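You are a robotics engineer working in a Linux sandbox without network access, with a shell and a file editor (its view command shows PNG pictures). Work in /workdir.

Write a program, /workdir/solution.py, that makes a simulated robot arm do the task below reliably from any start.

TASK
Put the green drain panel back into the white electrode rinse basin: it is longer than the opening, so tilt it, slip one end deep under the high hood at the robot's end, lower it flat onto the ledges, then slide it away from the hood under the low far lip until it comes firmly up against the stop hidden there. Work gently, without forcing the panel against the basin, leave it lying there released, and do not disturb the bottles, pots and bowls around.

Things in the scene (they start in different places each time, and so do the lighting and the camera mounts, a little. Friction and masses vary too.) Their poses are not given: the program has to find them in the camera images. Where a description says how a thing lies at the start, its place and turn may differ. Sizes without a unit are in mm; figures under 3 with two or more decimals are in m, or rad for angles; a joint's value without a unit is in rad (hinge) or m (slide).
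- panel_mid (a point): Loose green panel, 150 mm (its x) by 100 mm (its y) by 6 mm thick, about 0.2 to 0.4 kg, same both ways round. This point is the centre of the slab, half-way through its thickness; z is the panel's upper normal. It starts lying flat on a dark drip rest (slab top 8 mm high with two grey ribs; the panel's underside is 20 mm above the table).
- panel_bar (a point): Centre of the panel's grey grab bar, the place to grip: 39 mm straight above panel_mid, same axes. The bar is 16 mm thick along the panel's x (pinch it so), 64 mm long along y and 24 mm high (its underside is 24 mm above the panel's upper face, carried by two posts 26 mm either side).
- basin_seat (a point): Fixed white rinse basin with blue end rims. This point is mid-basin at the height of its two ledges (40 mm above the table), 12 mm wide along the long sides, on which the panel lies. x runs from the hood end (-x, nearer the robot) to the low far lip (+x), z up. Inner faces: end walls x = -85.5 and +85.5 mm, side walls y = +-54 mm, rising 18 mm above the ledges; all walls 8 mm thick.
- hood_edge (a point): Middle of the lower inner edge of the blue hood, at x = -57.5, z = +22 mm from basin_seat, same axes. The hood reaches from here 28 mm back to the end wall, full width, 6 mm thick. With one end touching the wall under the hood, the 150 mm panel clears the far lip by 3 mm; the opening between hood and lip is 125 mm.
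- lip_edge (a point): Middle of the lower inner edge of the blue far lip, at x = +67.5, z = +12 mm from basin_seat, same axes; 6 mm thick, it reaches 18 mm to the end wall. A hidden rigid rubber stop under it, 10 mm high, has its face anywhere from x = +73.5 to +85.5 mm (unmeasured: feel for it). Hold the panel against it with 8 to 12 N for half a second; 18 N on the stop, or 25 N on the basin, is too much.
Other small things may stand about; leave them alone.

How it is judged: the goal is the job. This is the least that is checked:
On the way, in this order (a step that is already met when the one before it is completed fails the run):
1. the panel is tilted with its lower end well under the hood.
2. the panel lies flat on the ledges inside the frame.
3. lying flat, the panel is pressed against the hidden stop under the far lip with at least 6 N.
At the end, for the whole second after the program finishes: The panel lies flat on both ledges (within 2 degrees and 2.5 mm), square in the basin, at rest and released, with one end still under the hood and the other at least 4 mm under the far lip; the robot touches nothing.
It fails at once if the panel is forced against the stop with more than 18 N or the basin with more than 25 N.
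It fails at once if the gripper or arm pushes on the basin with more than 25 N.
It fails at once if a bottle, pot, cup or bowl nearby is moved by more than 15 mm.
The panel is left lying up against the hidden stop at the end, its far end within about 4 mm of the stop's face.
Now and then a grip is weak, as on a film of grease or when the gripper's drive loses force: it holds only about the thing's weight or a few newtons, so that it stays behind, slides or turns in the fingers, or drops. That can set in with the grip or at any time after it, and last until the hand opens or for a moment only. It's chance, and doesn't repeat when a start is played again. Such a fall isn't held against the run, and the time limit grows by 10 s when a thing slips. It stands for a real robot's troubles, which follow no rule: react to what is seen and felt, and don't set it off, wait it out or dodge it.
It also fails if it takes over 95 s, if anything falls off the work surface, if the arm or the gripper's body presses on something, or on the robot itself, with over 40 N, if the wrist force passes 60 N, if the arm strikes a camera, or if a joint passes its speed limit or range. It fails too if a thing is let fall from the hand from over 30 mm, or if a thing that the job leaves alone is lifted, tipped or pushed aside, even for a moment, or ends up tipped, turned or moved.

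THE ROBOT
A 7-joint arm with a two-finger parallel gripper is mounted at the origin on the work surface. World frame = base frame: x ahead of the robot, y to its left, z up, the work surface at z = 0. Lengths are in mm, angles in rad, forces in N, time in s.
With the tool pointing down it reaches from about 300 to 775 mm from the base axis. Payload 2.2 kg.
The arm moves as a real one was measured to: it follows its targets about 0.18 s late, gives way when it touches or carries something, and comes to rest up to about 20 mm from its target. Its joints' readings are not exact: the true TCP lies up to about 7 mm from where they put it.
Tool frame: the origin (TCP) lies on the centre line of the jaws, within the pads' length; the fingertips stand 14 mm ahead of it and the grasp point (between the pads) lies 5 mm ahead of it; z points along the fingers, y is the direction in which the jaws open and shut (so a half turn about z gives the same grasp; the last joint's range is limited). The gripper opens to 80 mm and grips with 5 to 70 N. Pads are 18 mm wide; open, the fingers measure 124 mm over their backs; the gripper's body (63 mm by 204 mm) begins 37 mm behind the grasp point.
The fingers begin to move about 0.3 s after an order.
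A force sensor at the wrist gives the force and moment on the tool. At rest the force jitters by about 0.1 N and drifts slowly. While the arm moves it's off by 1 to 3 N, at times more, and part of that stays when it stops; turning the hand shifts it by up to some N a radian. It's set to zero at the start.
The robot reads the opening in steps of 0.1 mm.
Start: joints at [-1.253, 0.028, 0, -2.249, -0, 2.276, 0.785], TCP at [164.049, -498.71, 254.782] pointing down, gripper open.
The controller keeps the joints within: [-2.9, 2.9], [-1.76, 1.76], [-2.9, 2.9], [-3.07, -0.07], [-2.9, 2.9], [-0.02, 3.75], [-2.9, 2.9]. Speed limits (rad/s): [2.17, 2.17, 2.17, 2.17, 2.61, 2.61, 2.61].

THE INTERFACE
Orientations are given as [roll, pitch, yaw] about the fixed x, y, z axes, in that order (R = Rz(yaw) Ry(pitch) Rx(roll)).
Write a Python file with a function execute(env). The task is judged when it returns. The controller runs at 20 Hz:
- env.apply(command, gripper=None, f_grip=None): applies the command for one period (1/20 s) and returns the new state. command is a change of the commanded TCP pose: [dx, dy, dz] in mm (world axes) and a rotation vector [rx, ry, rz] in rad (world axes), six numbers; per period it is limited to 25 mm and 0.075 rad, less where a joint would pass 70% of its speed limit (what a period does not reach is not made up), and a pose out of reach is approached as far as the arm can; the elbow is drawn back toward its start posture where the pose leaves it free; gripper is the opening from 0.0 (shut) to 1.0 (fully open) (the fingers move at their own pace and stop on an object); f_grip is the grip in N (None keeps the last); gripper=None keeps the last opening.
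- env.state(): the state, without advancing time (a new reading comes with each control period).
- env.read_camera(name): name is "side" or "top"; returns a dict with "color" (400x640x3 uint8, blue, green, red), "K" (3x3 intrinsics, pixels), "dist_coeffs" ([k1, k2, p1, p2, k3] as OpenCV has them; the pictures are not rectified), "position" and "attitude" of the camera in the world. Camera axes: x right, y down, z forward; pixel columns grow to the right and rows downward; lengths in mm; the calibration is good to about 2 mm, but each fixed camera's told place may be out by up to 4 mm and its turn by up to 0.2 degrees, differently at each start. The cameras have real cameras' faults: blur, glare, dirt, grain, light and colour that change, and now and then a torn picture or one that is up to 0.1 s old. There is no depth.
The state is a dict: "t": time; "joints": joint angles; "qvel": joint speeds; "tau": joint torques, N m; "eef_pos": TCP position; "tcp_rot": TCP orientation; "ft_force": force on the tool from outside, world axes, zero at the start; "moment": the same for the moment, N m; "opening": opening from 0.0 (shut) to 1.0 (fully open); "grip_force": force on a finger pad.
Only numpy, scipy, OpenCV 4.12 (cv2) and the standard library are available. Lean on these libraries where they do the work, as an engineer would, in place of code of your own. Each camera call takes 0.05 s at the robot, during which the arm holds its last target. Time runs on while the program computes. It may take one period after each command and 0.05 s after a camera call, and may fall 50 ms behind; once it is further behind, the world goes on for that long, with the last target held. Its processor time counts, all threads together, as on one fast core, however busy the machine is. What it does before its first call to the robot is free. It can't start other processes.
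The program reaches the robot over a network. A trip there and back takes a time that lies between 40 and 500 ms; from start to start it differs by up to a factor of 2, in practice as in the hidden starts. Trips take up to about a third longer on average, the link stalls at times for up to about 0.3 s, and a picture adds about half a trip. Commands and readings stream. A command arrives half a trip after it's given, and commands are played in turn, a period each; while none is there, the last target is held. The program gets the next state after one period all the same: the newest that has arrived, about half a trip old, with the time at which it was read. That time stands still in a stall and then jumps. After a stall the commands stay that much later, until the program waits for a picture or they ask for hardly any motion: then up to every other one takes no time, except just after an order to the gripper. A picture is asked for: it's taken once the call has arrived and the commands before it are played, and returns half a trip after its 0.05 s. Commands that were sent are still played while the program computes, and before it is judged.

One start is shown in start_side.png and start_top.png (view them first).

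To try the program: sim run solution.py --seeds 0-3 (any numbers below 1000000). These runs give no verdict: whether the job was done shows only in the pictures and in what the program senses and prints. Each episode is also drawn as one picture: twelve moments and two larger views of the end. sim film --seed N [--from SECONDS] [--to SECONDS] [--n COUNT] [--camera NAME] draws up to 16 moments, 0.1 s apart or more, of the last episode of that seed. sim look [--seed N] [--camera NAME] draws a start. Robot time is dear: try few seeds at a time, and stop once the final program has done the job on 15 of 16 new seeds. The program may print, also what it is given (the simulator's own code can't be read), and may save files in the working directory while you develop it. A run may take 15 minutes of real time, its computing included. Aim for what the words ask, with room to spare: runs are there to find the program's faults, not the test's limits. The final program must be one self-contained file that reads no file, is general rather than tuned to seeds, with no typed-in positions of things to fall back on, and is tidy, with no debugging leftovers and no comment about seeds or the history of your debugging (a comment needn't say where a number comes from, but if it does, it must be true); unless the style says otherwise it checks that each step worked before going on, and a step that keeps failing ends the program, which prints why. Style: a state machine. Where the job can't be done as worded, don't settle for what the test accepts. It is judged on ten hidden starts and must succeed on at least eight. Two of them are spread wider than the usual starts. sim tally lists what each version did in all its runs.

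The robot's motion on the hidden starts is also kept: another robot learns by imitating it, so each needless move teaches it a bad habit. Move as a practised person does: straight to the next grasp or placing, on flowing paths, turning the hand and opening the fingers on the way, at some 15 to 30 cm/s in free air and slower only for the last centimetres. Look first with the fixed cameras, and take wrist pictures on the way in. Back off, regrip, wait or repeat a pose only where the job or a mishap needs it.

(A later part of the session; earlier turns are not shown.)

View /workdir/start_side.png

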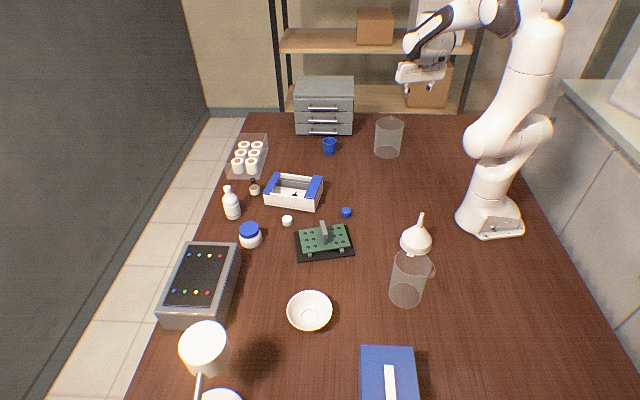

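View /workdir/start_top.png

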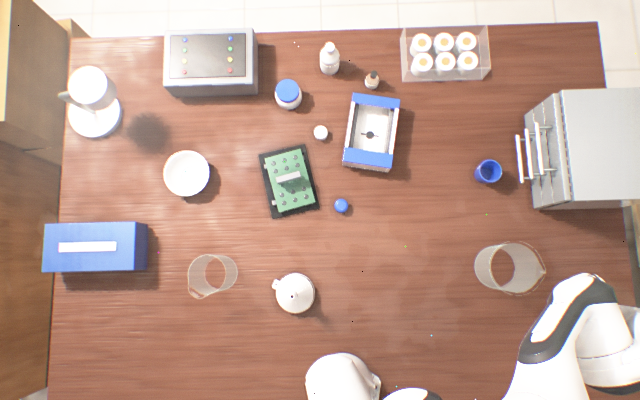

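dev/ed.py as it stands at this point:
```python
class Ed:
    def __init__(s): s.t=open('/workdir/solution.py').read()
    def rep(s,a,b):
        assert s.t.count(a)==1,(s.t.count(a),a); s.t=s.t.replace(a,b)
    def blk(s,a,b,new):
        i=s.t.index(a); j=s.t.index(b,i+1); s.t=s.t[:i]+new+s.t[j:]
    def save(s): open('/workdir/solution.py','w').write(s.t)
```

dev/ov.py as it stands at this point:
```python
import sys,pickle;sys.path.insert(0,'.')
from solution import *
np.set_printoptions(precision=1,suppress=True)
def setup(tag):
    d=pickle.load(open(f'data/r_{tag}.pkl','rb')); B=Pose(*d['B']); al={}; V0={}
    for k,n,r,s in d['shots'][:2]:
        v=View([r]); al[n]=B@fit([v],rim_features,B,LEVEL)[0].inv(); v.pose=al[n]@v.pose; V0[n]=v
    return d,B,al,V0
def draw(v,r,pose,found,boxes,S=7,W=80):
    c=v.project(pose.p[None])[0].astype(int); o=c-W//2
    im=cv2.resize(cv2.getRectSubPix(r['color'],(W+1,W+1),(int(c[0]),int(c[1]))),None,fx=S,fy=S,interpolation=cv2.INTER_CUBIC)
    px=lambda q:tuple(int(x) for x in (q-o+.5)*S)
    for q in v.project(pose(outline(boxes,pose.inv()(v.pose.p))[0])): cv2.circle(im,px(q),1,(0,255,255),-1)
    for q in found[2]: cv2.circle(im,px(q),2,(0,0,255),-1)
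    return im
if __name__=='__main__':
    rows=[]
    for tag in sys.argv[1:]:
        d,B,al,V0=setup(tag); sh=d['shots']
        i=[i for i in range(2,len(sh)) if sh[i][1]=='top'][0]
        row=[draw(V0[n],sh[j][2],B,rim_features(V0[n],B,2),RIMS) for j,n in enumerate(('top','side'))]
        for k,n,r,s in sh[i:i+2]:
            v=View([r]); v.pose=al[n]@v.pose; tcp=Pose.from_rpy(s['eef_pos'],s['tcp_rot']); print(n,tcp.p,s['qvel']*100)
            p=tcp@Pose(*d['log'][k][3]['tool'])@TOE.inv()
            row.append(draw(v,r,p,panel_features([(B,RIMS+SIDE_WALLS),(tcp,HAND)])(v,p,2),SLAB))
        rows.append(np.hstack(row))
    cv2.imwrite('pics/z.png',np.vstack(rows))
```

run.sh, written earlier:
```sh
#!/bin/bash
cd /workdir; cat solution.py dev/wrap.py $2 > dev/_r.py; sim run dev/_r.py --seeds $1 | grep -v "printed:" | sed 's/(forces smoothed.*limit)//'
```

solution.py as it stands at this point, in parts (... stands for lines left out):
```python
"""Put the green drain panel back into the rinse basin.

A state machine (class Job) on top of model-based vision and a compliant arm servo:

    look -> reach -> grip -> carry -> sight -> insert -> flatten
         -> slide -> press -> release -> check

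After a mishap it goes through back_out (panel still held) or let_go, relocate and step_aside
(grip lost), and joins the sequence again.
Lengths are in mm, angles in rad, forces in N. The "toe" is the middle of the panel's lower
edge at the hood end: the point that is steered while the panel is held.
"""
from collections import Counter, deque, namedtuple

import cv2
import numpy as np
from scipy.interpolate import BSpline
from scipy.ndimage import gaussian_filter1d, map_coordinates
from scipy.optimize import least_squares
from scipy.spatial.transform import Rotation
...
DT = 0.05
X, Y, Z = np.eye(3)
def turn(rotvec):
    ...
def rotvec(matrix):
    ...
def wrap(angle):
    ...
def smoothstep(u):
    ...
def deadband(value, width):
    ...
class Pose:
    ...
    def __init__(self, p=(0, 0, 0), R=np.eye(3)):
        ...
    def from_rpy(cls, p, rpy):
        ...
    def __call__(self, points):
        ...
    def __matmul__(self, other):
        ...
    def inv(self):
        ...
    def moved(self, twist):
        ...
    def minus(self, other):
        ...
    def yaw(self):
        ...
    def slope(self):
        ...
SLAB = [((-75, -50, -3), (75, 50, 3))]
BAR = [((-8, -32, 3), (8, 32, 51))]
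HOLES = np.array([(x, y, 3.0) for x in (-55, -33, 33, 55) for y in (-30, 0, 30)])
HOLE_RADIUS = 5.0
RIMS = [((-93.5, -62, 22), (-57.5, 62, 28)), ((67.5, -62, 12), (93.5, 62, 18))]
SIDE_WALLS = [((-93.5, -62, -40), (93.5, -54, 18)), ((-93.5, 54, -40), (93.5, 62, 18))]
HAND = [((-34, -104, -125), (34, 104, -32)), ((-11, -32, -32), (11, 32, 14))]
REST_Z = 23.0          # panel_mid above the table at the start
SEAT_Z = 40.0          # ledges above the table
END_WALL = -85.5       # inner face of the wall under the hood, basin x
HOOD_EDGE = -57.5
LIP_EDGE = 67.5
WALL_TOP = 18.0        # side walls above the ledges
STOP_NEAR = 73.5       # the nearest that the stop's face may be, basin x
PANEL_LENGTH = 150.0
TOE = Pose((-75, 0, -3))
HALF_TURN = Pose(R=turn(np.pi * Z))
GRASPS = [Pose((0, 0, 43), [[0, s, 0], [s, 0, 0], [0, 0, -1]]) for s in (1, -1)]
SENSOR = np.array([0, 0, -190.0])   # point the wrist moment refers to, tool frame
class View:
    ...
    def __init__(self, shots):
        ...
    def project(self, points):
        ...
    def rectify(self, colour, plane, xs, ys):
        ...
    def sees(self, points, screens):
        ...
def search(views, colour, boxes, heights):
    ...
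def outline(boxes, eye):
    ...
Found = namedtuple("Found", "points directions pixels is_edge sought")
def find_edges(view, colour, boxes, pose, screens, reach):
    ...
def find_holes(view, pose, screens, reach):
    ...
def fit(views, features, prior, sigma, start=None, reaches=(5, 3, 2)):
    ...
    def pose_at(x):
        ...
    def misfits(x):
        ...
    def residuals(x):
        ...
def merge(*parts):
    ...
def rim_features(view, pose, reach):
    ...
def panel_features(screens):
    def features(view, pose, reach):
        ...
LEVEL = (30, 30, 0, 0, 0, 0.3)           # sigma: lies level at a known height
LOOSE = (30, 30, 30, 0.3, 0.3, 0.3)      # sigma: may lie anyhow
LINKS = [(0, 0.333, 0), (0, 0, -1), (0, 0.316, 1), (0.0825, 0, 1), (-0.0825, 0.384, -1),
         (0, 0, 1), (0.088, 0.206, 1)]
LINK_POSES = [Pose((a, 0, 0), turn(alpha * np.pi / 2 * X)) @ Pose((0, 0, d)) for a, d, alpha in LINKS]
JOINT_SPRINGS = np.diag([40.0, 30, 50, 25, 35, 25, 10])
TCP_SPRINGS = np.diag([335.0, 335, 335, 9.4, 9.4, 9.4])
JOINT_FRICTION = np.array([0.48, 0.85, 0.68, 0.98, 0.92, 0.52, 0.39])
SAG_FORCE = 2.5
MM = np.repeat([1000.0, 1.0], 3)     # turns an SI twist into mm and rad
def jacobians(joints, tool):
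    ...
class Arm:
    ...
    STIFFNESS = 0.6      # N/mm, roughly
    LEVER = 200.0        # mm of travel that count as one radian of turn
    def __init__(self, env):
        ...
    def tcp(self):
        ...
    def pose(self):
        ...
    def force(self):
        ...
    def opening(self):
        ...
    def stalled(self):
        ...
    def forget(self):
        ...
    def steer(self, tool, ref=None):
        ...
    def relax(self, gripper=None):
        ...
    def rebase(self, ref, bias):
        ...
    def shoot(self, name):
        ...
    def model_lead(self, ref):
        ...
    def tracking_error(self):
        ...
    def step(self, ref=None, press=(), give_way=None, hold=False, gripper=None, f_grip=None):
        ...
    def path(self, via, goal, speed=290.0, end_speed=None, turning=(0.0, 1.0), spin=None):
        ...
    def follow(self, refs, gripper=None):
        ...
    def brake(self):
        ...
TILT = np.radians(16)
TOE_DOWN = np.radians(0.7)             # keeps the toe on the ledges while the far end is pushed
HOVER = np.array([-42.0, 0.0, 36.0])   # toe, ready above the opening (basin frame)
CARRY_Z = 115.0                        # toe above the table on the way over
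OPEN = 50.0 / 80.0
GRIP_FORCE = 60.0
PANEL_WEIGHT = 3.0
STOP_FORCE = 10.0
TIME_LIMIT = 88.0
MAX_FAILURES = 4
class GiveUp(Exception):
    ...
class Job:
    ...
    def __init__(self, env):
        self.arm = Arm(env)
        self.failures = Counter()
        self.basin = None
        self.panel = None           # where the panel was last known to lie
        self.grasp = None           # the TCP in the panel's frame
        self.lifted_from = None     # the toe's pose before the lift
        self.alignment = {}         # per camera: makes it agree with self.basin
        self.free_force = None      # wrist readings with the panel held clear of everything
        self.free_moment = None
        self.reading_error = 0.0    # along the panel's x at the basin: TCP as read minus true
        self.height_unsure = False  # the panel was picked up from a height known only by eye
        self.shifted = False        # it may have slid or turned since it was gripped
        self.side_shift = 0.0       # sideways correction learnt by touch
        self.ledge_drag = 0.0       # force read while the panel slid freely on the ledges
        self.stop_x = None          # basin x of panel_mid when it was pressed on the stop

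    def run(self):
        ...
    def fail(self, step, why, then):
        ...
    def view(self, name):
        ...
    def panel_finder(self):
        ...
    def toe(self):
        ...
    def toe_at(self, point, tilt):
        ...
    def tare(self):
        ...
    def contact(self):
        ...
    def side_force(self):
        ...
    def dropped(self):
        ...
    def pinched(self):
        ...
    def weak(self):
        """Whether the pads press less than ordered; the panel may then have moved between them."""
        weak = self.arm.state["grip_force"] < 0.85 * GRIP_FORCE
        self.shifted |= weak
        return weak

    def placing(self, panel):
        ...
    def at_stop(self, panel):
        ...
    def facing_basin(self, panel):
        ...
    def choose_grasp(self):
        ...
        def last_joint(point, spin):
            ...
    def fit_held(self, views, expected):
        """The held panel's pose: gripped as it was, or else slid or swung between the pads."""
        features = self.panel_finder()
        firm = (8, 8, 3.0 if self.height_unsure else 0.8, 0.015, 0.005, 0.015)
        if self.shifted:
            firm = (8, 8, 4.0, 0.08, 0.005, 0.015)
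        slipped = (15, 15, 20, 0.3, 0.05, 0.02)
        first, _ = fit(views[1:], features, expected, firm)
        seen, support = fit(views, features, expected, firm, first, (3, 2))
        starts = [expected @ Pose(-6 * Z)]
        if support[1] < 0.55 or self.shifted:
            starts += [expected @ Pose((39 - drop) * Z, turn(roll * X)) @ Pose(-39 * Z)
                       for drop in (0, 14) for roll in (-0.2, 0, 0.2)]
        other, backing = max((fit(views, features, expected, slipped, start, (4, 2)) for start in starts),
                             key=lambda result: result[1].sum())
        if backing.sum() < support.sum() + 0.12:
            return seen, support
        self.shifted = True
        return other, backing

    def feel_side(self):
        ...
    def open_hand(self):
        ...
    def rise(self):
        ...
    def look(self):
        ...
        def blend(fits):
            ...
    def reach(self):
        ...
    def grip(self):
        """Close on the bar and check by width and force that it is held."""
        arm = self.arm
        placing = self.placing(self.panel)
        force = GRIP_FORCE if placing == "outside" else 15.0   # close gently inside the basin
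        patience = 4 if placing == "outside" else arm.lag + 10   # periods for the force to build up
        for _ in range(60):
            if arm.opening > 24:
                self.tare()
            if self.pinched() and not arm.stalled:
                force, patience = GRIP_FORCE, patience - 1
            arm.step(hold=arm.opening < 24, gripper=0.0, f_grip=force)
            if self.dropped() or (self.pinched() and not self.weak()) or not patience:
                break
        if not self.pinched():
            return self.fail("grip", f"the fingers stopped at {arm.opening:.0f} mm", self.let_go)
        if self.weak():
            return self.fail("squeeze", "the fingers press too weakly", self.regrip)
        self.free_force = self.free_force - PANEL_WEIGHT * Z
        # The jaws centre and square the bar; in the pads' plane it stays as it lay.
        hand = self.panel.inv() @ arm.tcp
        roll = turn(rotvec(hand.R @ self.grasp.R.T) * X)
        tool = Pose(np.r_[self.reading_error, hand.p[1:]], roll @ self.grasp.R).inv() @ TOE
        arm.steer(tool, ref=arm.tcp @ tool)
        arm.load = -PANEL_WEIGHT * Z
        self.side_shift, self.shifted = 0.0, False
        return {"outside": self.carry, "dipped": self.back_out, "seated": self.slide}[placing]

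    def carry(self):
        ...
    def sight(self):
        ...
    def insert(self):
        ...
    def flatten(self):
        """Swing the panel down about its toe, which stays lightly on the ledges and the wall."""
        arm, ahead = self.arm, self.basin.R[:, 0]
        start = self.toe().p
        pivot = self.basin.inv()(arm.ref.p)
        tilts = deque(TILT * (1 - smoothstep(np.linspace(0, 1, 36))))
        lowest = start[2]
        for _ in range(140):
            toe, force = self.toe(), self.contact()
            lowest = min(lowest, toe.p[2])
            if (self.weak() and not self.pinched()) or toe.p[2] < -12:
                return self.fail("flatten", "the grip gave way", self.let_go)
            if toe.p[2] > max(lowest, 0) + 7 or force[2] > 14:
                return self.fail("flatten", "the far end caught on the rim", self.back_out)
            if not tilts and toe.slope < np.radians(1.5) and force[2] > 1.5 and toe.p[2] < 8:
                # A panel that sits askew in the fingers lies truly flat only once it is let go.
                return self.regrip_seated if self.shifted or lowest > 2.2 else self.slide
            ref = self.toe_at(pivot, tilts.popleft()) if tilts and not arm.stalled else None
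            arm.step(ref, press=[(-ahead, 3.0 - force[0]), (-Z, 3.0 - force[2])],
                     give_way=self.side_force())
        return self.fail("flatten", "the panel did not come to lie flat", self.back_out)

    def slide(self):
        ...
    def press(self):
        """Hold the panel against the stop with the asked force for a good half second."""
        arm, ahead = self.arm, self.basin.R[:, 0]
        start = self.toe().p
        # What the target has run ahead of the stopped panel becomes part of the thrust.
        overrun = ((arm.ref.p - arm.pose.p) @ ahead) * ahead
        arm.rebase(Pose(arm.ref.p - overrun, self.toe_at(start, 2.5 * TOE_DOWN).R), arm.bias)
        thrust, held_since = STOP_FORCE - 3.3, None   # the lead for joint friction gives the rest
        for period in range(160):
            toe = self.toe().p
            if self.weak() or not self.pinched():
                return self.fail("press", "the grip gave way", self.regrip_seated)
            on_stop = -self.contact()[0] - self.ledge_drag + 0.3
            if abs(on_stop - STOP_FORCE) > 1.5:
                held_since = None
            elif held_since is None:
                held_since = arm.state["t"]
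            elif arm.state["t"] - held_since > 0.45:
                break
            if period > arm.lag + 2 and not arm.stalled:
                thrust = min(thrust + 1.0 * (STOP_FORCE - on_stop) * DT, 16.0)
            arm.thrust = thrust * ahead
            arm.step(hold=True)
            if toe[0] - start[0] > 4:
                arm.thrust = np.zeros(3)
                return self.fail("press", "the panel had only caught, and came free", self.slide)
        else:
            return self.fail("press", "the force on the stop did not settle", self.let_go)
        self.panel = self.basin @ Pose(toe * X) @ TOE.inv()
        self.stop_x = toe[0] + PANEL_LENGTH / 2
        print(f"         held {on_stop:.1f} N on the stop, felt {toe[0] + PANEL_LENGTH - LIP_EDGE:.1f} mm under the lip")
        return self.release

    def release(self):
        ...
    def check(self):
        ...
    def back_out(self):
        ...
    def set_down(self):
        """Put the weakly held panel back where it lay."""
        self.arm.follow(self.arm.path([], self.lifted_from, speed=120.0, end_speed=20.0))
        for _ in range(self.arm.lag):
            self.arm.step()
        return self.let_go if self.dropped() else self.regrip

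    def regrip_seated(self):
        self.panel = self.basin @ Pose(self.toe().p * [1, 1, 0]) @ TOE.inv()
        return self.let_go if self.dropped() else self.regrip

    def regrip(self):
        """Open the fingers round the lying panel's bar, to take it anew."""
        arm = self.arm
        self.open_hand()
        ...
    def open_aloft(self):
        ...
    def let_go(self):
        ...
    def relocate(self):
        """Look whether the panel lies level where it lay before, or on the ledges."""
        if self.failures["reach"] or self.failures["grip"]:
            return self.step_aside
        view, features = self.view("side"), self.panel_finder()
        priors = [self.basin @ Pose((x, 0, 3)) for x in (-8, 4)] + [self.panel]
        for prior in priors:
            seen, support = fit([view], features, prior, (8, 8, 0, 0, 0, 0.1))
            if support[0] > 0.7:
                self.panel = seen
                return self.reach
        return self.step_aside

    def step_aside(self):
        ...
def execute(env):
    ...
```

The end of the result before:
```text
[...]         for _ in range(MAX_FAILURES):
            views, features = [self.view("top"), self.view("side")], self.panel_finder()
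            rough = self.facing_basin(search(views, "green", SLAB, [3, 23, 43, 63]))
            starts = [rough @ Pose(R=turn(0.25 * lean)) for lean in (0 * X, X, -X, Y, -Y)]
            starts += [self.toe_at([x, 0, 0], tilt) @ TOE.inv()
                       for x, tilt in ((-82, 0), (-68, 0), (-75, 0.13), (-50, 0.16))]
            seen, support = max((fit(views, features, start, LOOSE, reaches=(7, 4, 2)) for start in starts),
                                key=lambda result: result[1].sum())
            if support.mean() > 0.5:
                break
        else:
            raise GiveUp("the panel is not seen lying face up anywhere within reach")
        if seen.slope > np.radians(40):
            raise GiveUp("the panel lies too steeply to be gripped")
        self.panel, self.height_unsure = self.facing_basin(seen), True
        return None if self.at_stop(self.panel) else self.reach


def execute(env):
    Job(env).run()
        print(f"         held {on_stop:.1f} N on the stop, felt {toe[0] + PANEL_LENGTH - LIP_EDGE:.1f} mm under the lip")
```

```bash
cd /workdir; python3 - <<'E'
import sys,re;sys.path.insert(0,'dev')
from ed import Ed
e=Ed()
e.rep('''        print(f"         held {on_stop:.1f} N on the stop, felt {toe[0] + PANEL_LENGTH - LIP_EDGE:.1f} mm under the lip")''',
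'''        under_lip = toe[0] + PANEL_LENGTH - LIP_EDGE
        print(f"         held {on_stop:.1f} N on the stop, felt {under_lip:.1f} mm under the lip")''')
e.rep('''        priors = [self.basin @ Pose((x, 0, 3)) for x in (-8, 4)] + [self.panel]
        for prior in priors:
''','''        for prior in [self.basin @ Pose((x, 0, 3)) for x in (-8, 4)] + [self.panel]:
''')
e.rep("            if support[0] > 0.7:\n","            if support[0] > (0.5 if self.placing(seen) == \"seated\" else 0.7):\n")
e.rep("    def regrip_seated(self):\n",'    def regrip_seated(self):\n        """The panel lies on the ledges under the hand: note where, and take it anew."""\n')
e.rep("After a mishap it goes through back_out (panel still held) or let_go, relocate and step_aside\n(grip lost), and joins the sequence again.",
"After a mishap it backs out (panel caught), regrips (grip weak) or lets go and finds the panel\nagain (grip lost), and then rejoins the sequence.")
e.save()
E
head -14 solution.py; sim run solution.py --seeds 200-203 | grep -vE "s  (look|reach|grip|carry|sight|insert|flatten|slide|press|release|check)$|printed" | sed 's/(forces smoothed.*limit)//'
```

```text
"""Put the green drain panel back into the rinse basin.

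A state machine (class Job) on top of model-based vision and a compliant arm servo:

    look -> reach -> grip -> carry -> sight -> insert -> flatten
         -> slide -> press -> release -> check

After a mishap it backs out (panel caught), regrips (grip weak) or lets go and finds the panel
again (grip lost), and then rejoins the sequence.
Lengths are in mm, angles in rad, forces in N. The "toe" is the middle of the panel's lower
edge at the hood end: the point that is steered while the panel is held.
"""
from collections import Counter, deque, namedtuple

seed 200: ran (22.59 s, 0.35 s of it while the program computed)
  peaks : {'wrist_N': 11.06, 'joint_speed': 0.26}
             held 9.7 N on the stop, felt 6.7 mm under the lip
    Done: the panel is seen lying flat, 7.2 mm under the lip.
seed 201: ran (22.95 s, 0.38 s of it while the program computed)
  peaks : {'wrist_N': 12.68, 'joint_speed': 0.41}
             held 10.4 N on the stop, felt 11.8 mm under the lip
    Done: the panel is seen lying flat, 13.3 mm under the lip.
seed 202: ran (25.54 s, 0.5 s of it while the program computed)
  peaks : {'wrist_N': 13.37, 'joint_speed': 0.32}
     14.5 s  regrip_seated
     14.5 s  regrip
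             held 10.4 N on the stop, felt 13.8 mm under the lip
    Done: the panel is seen lying flat, 13.5 mm under the lip.
seed 203: ran (22.22 s, 0.32 s of it while the program computed)
  peaks : {'wrist_N': 12.5, 'joint_speed': 0.31}
             held 11.3 N on the stop, felt 7.6 mm under the lip
    Done: the panel is seen lying flat, 7.7 mm under the lip.
seed 200 drawn, picture: /workdir/pics/film_41_200.png
seed 201 drawn, picture: /workdir/pics/film_41_201.png
seed 202 drawn, picture: /workdir/pics/film_41_202.png
seed 203 drawn, picture: /workdir/pics/film_41_203.png
4 run
```

View /workdir/pics/film_41_202.png

```bash
cd /workdir; sim film --seed 202 --from 6 --to 18 --n 16 --camera side
```

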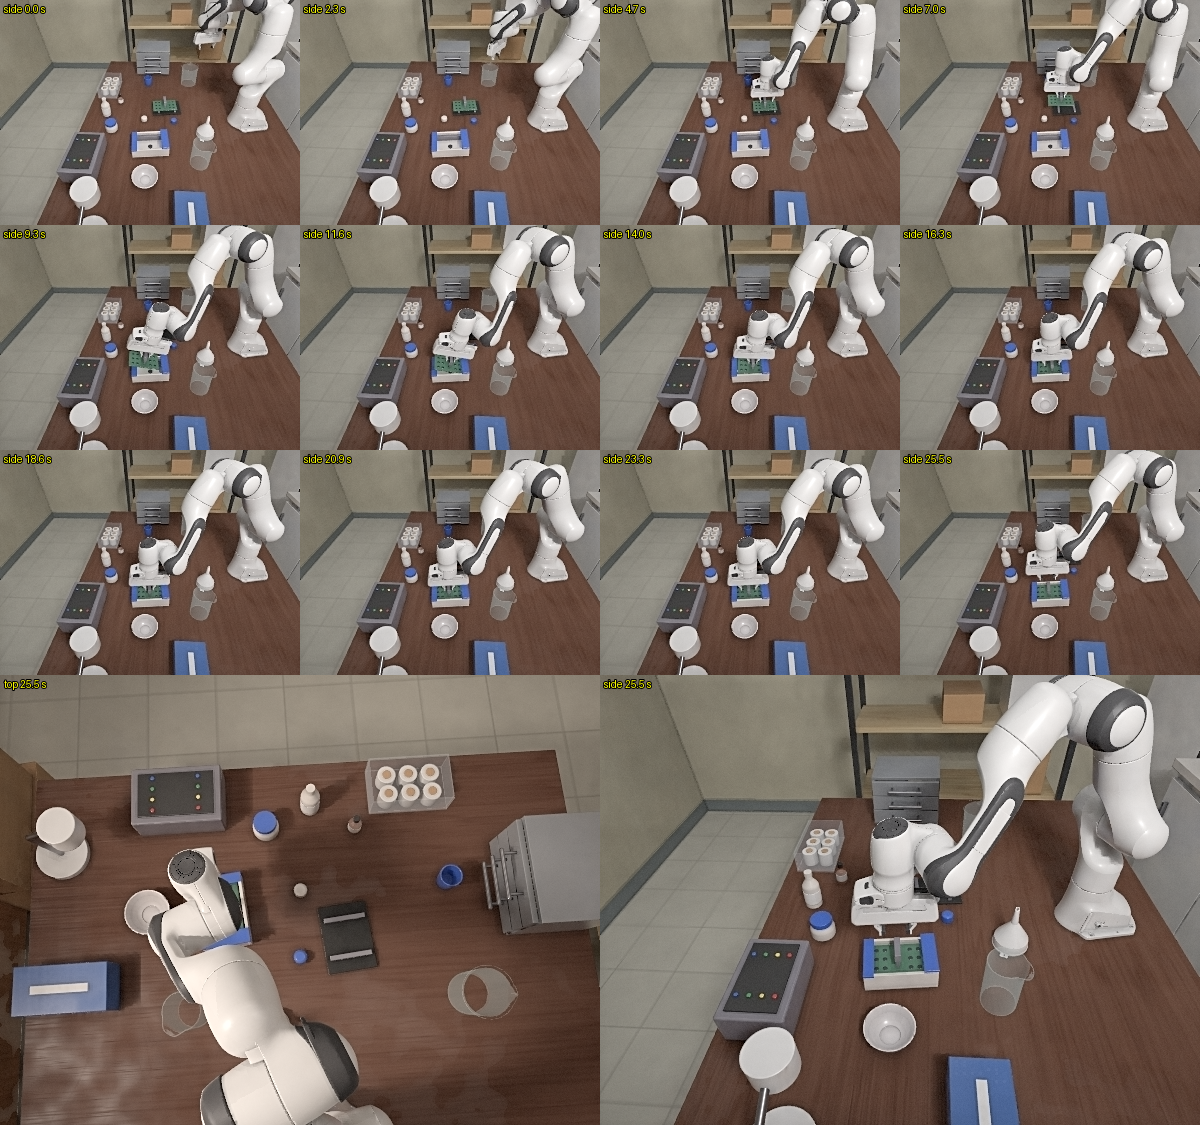

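```text
picture: /workdir/pics/part_0_202.png
```

```bash
cd /workdir; python3 - <<'E'
import sys,re;sys.path.insert(0,'dev')
from ed import Ed
e=Ed()
e.rep("        self.shifted = False        # it may have slid or turned since it was gripped","        self.shifted = None         # why it may have slid or turned since it was gripped")
e.rep("        self.shifted |= weak\n","        if weak:\n            self.shifted = \"the grip went weak\"\n")
e.rep("        self.shifted = True\n","        self.shifted = \"it is seen to have moved in the fingers\"\n")
e.rep("self.side_shift, self.shifted = 0.0, False","self.side_shift, self.shifted = 0.0, None")
e.rep('''                # A panel that sits askew in the fingers lies truly flat only once it is let go.
                return self.regrip_seated if self.shifted or lowest > 2.2 else self.slide
''','''                if lowest > 2.2 and not self.shifted:
                    self.shifted = f"it met the ledges {lowest:.1f} mm early"
                if not self.shifted:
                    return self.slide
                # A panel that sits askew in the fingers lies truly flat only once it is let go.
                print(f"         the panel may sit askew: {self.shifted}")
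                return self.regrip_seated
''')
e.save()
E
cat > dev/fin.sh <<'E'
cd /workdir; sim run solution.py --seeds $1 | grep -vE "s  (look|reach|grip|carry|sight|insert|flatten|slide|press|release|check)$|printed|drawn" | sed 's/(forces smoothed.*limit)//'
E
bash dev/fin.sh 202-202; bash dev/fin.sh 300-303
```

```text
seed 202: ran (20.82 s, 0.35 s of it while the program computed)
  peaks : {'wrist_N': 12.68, 'joint_speed': 0.32}
             held 10.7 N on the stop, felt 14.0 mm under the lip
    Done: the panel is seen lying flat, 13.6 mm under the lip.
1 run
seed 300: ran (22.22 s, 0.38 s of it while the program computed)
  peaks : {'wrist_N': 11.04, 'joint_speed': 0.34}
             held 9.9 N on the stop, felt 5.6 mm under the lip
    Done: the panel is seen lying flat, 4.5 mm under the lip.
seed 301: ran (20.59 s, 0.38 s of it while the program computed)
  peaks : {'wrist_N': 10.03, 'joint_speed': 0.4}
             held 9.7 N on the stop, felt 9.8 mm under the lip
    Done: the panel is seen lying flat, 10.3 mm under the lip.
seed 302: ran (22.87 s, 0.38 s of it while the program computed)
  peaks : {'wrist_N': 10.65, 'joint_speed': 0.58}
             held 9.4 N on the stop, felt 12.3 mm under the lip
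    Done: the panel is seen lying flat, 13.3 mm under the lip.
seed 303: ran (21.96 s, 0.38 s of it while the program computed)
  peaks : {'wrist_N': 11.77, 'joint_speed': 0.33}
             held 10.7 N on the stop, felt 10.3 mm under the lip
    Done: the panel is seen lying flat, 12.0 mm under the lip.
4 run
```

```bash
cd /workdir; bash dev/fin.sh 304-309
```

```text
seed 304: ran (20.24 s, 0.35 s of it while the program computed)
  peaks : {'wrist_N': 11.66, 'joint_speed': 0.46}
             held 10.8 N on the stop, felt 18.4 mm under the lip
    Done: the panel is seen lying flat, 18.2 mm under the lip.
seed 305: ran (25.82 s, 0.55 s of it while the program computed)
  peaks : {'wrist_N': 11.34, 'joint_speed': 0.47}
             the panel may sit askew: the grip went weak
     16.2 s  regrip_seated
     16.2 s  regrip
             held 10.4 N on the stop, felt 17.2 mm under the lip
    Done: the panel is seen lying flat, 17.1 mm under the lip.
seed 306: ran (22.54 s, 0.35 s of it while the program computed)
  peaks : {'wrist_N': 12.05, 'joint_speed': 0.38}
             held 11.4 N on the stop, felt 15.7 mm under the lip
    Done: the panel is seen lying flat, 17.2 mm under the lip.
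seed 307: ran (30.9 s, 3.39 s of it while the program computed)
  peaks : {'wrist_N': 13.46, 'joint_speed': 0.37}
             held 11.4 N on the stop, felt 16.5 mm under the lip
             check failed: the panel is not seen lying against the stop
     21.1 s  step_aside
    Gave up: the panel is not seen lying face up anywhere within reach.
seed 308: ran (23.22 s, 0.38 s of it while the program computed)
  peaks : {'wrist_N': 11.02, 'joint_speed': 0.35}
             held 9.1 N on the stop, felt 10.7 mm under the lip
    Done: the panel is seen lying flat, 12.9 mm under the lip.
seed 309: ran (22.58 s, 0.35 s of it while the program computed)
  peaks : {'wrist_N': 13.3, 'joint_speed': 0.34}
             held 10.4 N on the stop, felt 10.9 mm under the lip
    Done: the panel is seen lying flat, 10.3 mm under the lip.
6 run
```

```bash
cd /workdir; cp $(ls -t pics/film_*_307.png | head -1) pics/f307.png; dev/run.sh 307-307 | tail -8
```

View /workdir/pics/f307.png

```text
     18.9 s  release
     20.7 s  check
             check failed: the panel is not seen lying against the stop
     21.1 s  step_aside
    Gave up: the panel is not seen lying face up anywhere within reach.
    LOG 2704_391 lag 8 [489. 283.  40.] 14
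seed 307 drawn, picture: /workdir/pics/film_53_307.png
1 run
```

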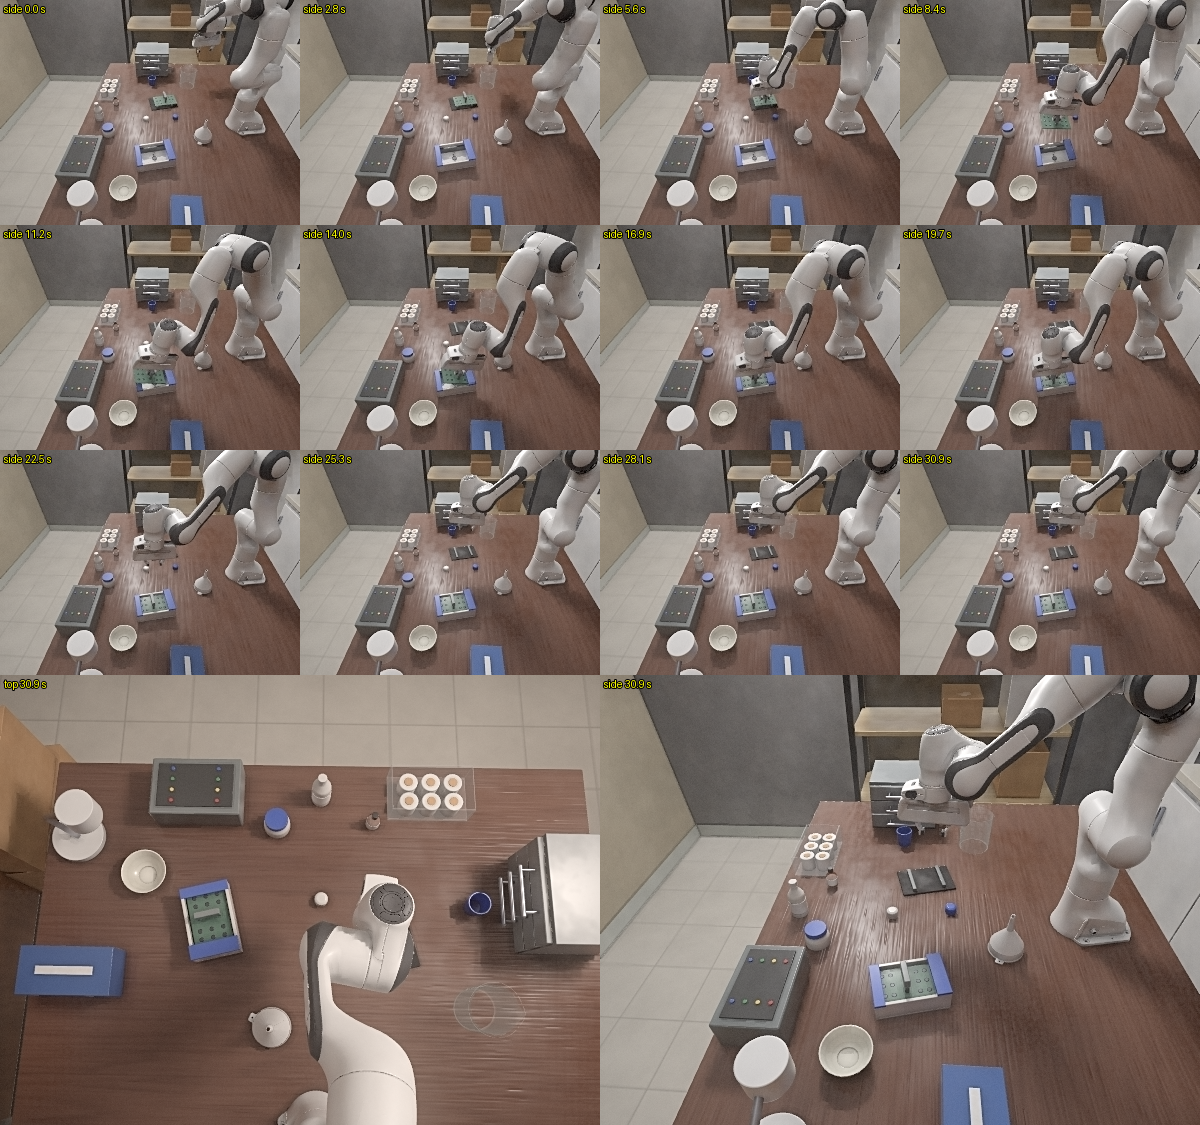

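```bash
cd /workdir; cat > dev/z5.py <<'E'
import sys;sys.path.insert(0,'dev')
from ov import *
d,B,al,V0=setup(sys.argv[1]); rows=[]
for k,n,r,s in d['shots'][2:7]:
    v=View([r]); v.pose=al[n]@v.pose; tcp=Pose.from_rpy(s['eef_pos'],s['tcp_rot'])
    ft=panel_features([(B,RIMS+SIDE_WALLS),(tcp,HAND)])
    pr=B@Pose((9,0,3)) if k>250 else tcp@Pose(*d['log'][k][3]['tool'])@TOE.inv()
    p,su=fit([v],ft,pr,(6,6,1.5,.02,.05,.03)); f=ft(v,p,2); print(n,su*100,B.inv()(p.p),f.sought,f.is_edge.sum(),len(f.is_edge))
    a=draw(v,r,p,f,SLAB,S=5); g=np.clip(v.maps['green']*5+100,0,255).astype(np.uint8)
    rows.append(np.vstack([a,draw(v,{'color':cv2.merge([g]*3)},p,f,SLAB,S=5)]))
cv2.imwrite('pics/z.png',np.hstack(rows))
E
python3 dev/z5.py 2704_391
```

View /workdir/pics/z.png

```text
top [56.6] [31.7 -7.7 57.1] 53 22.0 30
side [96.4] [32.1 -4.8 57. ] 83 52.0 80
side [0.] [9. 0. 3.] 55 0.0 0
top [84.1] [9.7 0.3 2.9] 82 45.0 69
side [3.6] [9.  2.  2.9] 56 2.0 2
```

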